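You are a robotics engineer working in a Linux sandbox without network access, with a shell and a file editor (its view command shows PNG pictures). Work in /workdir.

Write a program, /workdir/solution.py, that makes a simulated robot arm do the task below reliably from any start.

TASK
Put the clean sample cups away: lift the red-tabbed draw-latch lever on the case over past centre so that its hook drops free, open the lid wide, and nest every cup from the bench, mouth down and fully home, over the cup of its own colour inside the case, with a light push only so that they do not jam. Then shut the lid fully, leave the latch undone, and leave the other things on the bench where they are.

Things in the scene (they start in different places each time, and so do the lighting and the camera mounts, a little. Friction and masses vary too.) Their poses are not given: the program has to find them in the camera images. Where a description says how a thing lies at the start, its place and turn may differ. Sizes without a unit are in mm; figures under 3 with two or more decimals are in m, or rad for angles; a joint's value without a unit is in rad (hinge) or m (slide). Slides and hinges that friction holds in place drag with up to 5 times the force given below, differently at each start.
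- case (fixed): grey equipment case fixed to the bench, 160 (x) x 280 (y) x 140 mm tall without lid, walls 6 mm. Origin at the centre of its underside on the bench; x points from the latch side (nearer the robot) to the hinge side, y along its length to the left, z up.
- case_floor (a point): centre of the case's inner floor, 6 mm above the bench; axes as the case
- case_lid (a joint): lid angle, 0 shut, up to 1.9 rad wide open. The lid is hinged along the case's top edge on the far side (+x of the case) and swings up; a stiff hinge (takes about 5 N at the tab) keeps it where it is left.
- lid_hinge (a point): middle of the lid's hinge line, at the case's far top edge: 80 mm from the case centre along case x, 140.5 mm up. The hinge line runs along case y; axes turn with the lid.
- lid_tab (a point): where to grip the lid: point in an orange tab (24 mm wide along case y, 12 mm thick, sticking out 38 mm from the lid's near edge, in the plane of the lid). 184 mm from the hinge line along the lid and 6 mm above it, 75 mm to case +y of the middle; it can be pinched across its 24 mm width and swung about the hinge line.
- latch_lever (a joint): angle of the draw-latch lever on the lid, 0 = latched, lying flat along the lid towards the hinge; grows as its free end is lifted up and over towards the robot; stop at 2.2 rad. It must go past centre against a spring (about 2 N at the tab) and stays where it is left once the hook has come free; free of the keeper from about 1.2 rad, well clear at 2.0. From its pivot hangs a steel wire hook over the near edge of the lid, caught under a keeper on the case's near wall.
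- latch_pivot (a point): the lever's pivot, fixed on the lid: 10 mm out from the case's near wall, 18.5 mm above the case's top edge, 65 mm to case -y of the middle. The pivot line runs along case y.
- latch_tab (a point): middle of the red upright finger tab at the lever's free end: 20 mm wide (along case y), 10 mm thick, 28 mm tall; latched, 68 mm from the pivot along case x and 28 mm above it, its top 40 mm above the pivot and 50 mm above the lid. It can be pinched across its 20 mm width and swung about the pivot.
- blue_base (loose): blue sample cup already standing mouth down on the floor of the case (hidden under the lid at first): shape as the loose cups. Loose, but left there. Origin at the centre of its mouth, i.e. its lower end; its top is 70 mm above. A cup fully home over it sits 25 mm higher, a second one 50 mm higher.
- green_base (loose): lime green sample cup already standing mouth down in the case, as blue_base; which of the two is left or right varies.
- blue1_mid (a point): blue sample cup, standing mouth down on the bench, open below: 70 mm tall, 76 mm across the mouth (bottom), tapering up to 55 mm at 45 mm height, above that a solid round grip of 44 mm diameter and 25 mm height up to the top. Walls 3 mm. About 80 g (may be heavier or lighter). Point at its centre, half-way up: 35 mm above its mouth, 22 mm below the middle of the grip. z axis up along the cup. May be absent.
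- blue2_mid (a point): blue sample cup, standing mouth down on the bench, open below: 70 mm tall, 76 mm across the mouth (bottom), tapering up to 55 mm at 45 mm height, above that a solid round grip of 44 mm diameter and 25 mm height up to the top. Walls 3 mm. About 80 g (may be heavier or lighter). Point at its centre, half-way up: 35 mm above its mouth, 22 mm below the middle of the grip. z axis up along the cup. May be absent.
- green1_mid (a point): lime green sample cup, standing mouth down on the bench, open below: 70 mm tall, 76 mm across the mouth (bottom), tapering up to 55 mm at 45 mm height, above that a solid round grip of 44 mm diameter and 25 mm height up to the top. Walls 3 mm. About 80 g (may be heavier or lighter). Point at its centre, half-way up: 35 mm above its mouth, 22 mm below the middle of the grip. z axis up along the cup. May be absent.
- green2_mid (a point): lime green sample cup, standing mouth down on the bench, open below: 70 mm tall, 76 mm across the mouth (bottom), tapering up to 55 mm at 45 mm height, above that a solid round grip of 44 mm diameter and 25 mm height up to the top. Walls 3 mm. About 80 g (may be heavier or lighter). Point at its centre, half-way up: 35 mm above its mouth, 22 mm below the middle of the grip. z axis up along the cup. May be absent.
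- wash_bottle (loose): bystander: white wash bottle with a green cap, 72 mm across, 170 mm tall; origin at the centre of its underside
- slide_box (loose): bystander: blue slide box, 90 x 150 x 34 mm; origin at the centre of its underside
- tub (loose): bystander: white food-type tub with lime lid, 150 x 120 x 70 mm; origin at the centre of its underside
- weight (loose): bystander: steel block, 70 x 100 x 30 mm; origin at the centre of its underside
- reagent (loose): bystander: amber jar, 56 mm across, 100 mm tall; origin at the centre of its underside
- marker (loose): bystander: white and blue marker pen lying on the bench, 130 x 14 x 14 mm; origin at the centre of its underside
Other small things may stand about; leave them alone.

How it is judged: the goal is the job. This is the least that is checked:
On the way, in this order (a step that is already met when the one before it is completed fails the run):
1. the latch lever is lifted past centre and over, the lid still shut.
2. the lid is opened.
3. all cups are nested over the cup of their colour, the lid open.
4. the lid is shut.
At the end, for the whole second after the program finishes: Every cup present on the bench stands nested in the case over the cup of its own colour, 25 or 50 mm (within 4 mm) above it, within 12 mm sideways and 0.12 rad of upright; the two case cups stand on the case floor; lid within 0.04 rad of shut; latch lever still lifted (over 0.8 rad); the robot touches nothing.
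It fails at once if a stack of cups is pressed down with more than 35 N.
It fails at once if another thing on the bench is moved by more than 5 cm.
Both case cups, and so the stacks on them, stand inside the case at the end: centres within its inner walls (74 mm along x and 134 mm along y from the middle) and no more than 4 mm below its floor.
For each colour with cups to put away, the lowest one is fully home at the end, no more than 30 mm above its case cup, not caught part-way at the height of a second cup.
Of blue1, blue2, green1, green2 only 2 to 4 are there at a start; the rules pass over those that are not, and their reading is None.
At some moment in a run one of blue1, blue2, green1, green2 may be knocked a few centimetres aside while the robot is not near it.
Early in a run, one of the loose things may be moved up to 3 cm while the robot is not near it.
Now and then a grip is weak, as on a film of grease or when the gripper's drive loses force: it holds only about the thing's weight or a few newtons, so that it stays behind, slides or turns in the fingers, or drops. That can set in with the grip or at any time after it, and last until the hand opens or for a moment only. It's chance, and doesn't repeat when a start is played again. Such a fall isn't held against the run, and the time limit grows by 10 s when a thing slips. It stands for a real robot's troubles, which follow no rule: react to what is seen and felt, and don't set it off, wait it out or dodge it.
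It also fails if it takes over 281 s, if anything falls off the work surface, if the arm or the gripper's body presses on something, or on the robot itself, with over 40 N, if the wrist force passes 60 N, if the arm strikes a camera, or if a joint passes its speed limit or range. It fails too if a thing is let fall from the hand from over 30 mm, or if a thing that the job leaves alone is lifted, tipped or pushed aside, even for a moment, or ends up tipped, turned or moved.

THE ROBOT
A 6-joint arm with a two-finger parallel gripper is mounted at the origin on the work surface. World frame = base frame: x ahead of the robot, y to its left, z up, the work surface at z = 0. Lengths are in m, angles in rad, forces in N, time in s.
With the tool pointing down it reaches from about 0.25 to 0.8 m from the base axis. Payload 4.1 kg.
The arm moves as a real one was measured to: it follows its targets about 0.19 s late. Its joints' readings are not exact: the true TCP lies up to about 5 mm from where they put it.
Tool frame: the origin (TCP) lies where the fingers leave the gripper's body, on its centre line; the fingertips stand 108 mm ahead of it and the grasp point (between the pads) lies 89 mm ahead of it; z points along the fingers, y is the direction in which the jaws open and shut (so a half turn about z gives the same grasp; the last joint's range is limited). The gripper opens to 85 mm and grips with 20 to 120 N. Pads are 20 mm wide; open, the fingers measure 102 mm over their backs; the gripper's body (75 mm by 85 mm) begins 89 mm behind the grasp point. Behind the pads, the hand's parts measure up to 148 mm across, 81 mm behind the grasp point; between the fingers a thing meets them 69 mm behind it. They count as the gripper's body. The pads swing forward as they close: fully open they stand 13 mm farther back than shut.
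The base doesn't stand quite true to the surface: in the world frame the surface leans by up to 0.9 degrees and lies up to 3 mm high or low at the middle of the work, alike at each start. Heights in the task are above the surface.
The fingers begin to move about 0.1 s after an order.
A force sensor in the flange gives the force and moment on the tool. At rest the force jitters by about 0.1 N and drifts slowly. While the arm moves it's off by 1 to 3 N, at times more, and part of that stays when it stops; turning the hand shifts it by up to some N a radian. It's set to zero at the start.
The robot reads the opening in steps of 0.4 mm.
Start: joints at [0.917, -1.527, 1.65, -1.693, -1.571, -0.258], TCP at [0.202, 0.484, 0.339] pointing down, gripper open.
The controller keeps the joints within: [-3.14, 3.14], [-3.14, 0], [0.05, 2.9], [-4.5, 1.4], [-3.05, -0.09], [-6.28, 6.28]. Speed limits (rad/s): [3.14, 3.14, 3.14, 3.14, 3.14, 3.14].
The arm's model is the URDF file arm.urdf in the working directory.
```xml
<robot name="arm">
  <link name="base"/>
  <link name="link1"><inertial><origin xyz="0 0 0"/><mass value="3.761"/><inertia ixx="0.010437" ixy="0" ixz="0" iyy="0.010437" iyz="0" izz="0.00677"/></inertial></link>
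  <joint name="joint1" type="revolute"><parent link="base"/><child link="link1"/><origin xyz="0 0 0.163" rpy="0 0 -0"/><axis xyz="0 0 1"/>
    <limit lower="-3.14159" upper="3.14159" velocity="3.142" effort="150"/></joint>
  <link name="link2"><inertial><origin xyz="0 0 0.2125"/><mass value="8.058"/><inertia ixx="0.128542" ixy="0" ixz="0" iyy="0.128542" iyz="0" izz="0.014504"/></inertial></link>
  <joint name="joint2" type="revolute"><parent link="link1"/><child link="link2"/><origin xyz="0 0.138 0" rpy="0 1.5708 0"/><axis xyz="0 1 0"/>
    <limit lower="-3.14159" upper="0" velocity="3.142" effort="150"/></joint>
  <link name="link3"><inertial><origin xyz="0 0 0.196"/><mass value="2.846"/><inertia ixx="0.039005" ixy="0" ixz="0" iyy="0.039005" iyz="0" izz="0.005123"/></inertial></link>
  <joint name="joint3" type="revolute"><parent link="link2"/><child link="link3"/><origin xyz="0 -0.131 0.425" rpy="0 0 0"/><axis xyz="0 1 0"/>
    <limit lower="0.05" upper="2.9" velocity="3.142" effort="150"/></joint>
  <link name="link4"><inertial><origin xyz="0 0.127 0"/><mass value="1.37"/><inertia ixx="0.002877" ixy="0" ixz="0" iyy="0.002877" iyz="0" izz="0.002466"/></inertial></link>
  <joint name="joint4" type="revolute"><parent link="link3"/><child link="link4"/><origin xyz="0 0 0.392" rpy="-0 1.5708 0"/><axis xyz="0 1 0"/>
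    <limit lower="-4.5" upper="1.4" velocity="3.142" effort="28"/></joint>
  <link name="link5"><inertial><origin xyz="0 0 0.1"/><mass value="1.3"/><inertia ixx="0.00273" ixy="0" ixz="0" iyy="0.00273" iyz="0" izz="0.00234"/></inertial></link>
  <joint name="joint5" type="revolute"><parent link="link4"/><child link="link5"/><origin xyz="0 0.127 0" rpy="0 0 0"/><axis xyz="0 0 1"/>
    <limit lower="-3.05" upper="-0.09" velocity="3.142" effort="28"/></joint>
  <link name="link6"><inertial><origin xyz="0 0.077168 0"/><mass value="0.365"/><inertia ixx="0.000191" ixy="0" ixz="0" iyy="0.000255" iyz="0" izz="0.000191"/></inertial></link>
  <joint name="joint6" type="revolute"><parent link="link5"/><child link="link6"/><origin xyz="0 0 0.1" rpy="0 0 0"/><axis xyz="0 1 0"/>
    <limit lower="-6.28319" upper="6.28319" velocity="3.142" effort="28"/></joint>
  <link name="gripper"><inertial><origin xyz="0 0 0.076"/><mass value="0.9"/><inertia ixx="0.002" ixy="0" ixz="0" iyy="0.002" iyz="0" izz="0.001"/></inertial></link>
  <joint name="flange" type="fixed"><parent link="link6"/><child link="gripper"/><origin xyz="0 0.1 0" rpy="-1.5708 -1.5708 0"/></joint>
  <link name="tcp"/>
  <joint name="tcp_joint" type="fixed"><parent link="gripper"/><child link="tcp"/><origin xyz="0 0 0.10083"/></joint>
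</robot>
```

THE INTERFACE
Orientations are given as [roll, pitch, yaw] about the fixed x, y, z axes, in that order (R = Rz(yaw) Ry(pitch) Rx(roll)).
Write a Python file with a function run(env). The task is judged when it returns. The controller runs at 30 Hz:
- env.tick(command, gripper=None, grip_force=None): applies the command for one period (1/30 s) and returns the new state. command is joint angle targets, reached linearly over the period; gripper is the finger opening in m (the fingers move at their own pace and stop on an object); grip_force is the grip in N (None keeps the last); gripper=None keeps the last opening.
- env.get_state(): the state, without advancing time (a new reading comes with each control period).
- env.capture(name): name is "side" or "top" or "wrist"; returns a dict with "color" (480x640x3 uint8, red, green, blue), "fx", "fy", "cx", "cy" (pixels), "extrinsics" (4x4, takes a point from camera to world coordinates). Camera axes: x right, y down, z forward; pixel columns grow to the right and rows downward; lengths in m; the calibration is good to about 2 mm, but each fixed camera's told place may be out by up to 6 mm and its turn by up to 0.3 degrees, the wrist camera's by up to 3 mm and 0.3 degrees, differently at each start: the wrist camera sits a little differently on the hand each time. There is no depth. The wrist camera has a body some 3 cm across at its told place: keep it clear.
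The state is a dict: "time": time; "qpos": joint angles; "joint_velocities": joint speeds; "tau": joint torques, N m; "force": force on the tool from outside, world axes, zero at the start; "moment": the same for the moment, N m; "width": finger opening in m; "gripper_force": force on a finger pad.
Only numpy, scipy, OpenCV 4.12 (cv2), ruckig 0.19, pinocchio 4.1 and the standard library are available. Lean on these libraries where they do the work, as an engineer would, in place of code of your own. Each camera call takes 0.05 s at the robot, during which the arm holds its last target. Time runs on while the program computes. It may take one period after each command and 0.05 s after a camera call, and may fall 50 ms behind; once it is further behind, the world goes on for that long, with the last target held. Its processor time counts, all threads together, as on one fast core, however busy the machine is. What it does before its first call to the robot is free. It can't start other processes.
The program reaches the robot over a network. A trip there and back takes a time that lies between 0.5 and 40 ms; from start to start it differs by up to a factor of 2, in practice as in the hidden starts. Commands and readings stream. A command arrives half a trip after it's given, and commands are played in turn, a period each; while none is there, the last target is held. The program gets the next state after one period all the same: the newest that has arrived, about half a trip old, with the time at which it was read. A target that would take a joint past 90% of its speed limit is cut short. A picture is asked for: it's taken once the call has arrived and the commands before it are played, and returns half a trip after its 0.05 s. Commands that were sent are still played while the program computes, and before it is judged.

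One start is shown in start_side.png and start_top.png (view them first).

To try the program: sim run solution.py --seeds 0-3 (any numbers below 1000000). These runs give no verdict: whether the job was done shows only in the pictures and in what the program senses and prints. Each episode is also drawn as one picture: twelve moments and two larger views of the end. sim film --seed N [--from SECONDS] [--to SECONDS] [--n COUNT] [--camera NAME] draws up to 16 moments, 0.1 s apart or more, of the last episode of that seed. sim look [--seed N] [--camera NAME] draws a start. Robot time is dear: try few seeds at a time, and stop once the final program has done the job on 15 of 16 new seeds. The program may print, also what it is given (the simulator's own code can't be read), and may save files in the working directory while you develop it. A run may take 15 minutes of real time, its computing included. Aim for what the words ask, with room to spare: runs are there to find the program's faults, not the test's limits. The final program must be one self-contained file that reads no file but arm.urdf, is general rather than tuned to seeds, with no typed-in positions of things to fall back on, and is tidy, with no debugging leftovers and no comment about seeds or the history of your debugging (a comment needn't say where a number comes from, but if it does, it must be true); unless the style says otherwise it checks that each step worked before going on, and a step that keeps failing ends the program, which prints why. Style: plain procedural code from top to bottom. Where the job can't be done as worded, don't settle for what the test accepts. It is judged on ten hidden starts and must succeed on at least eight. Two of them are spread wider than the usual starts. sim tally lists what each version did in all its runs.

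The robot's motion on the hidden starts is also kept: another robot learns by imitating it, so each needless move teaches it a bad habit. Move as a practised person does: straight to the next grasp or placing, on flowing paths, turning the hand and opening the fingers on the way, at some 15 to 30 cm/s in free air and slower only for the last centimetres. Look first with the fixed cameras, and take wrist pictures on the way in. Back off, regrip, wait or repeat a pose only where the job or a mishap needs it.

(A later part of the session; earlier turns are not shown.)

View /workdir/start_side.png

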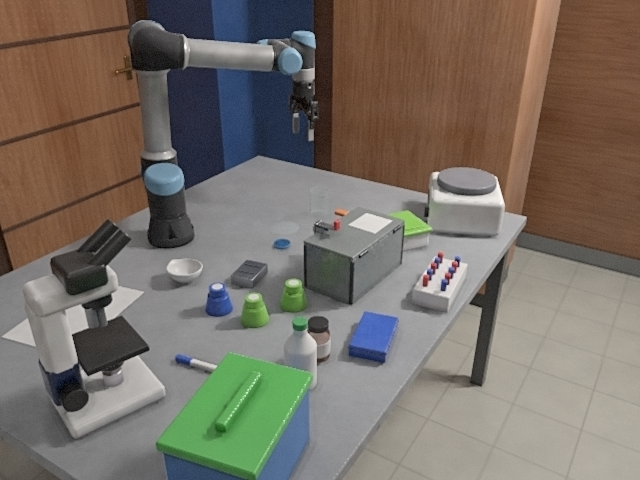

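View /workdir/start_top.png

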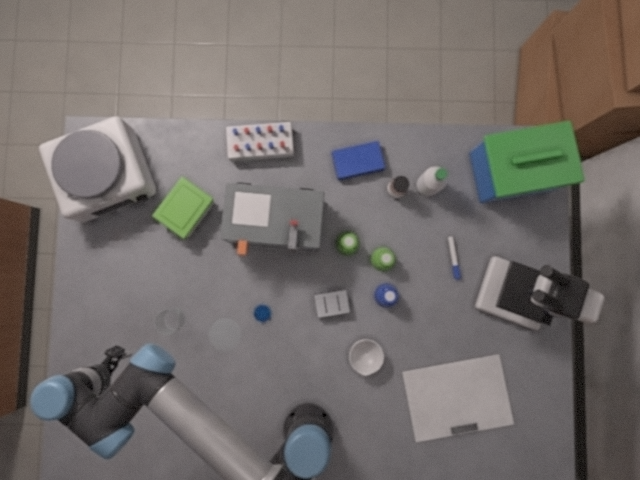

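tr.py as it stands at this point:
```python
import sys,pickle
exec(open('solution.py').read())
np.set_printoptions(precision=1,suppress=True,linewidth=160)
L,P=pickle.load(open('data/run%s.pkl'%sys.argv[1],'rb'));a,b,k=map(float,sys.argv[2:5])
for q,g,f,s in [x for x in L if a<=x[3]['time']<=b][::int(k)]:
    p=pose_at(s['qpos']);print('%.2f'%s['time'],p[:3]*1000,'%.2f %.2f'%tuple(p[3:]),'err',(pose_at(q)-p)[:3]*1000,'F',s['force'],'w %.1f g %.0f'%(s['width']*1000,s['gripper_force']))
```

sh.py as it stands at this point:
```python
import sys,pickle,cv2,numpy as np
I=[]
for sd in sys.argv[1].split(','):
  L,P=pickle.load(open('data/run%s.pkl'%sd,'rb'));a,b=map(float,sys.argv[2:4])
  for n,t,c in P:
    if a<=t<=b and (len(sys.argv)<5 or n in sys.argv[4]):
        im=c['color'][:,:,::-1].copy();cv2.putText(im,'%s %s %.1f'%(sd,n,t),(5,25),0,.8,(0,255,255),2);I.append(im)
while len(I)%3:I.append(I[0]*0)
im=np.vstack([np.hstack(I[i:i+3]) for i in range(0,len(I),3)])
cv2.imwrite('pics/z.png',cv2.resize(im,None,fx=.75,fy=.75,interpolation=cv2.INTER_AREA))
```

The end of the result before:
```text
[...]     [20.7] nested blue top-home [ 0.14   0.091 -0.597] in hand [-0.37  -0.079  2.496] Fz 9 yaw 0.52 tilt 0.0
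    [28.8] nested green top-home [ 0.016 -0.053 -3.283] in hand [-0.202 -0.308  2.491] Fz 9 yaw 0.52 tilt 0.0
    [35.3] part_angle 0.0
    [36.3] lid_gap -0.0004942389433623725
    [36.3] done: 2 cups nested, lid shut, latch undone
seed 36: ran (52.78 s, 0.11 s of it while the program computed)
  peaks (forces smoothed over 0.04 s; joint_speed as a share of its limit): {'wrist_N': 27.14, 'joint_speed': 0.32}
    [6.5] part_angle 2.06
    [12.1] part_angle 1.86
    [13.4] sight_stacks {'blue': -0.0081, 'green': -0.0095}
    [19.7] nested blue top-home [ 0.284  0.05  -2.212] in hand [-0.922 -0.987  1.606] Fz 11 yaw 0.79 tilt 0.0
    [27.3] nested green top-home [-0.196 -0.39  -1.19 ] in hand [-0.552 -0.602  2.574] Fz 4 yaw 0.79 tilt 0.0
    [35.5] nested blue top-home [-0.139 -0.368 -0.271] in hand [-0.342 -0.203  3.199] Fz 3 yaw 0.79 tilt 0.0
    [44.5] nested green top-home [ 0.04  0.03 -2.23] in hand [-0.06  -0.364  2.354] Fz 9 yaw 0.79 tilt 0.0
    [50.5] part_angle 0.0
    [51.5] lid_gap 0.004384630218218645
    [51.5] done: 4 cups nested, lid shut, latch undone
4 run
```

```bash
cd /workdir; cat > t9.py <<'E'
import sys,pickle
exec(open('solution.py').read())
np.set_printoptions(precision=1,suppress=True,linewidth=160)
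for sd in sys.argv[1:]:
    L,P=pickle.load(open('data/run%s.pkl'%sd,'rb'));W=[c for n,t,c in P if n=='wrist'];M=mount_correction(W[0],L[0][3]['qpos'])
    w=dict(W[1]);w['extrinsics']=w['extrinsics']@M;case=refine_case(w,find_case(P[0][2]));z=[]
    for a,b in zip(L,L[1:]):
        if (a[1]==0)!=(b[1]==0): z.append(pose_at(a[3]['qpos'])[2]*1e3)
    z=np.array(z[4:-2]).reshape(-1,2);print(sd,'mount',M[:3,3]*1e3,'casez %.1f'%(case[2]*1e3),'pick',z[:,0],'seat-pick',z[:,1]-z[:,0])
E
python3 t9.py 29 34 35 36 24 25 26 27 28 30 31 32 33; cat > sp.py <<'E'
import sys,pickle
exec(open('solution.py').read())
L,P=pickle.load(open('data/run%s.pkl'%sys.argv[1],'rb'))
t=np.array([x[3]['time'] for x in L]);p=np.array([pose_at(x[3]['qpos']) for x in L]);w=np.array([x[3]['width'] for x in L])
v=np.linalg.norm(p[2:,:3]-p[:-2,:3],axis=1)/np.maximum(t[2:]-t[:-2],1e-3)
im=np.full((720,1800,3),255,np.uint8)
for r in range(2):
    X=lambda t:((t-r*20)*90).astype(int);y0=340+r*360
    for s in (0,.1,.2,.3): cv2.line(im,(0,int(y0-s*1000)),(1800,int(y0-s*1000)),(220,220,220))
    for y,tt,c in((v,t[1:-1],(0,0,0)),(p[:,2]*.8,t,(255,0,0)),(w*2,t,(0,160,0))): cv2.polylines(im,[np.c_[X(tt),(y0-y*1000).astype(int)].astype(np.int32)],False,c)
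    for n,tt,c in P: x=int(X(np.array(tt)));cv2.line(im,(x,y0-330),(x,y0),(0,0,255) if n=='wrist' else (0,200,255))
cv2.imwrite('pics/z.png',im)
E
python3 sp.py 35
```

View /workdir/pics/z.png

```text
29 mount [-0.8 -1.5  1.1] casez 8.2 pick [78.5 76.7 75.2 75.2] seat-pick [27.9 27.3 50.7 52.1]
34 mount [ 0.8 -1.9  1. ] casez 2.4 pick [71.9 73.7] seat-pick [27.8 52.7]
35 mount [-1.2 -1.2 -1.9] casez 2.9 pick [72.8 71.2] seat-pick [27.8 27.1]
36 mount [-1.6  0.8 -1.3] casez 3.7 pick [72.9 73.8 74.6 73.2] seat-pick [27.7 27.1 51.3 52.1]
24 mount [ 1.6  2.3 -0.9] casez 4.5 pick [75.6 73.1] seat-pick [27.6 26.6]
25 mount [ 1.6 -0.8 -0.2] casez 4.3 pick [73.2 75.1 74.6 73.9] seat-pick [27.7 27.8 51.6 51.8]
26 mount [ 0.  -2.3 -0.6] casez 7.7 pick [75.5 72.2 76.8] seat-pick [19.5 27.6 49. ]
27 mount [-2.4  0.8 -1.3] casez 3.6 pick [72.9 72.4 75.5] seat-pick [27.6 52.2 26.9]
28 mount [1.2 1.9 0.5] casez 3.3 pick [71.6 73.7 72.2 72.5] seat-pick [27.5 27.7 52.5 51.9]
30 mount [-0.4 -0.8 -1.8] casez 8.1 pick [74.4 71.7 74.4] seat-pick [27.7 27.3 51.9]
31 mount [-2.8  1.5  0.4] casez 2.8 pick [71.4 74.6] seat-pick [27.5 27.2]
32 mount [ 0.  -0.8  1.3] casez 4.2 pick [71.  75.6 71.1 71. ] seat-pick [27.3 27.5 51.7 51.8]
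33 mount [-0.8  2.7 -0.8] casez 3.9 pick [75.  77.  75.  75.3] seat-pick [27.3 52.4 27.1 51.6]
```

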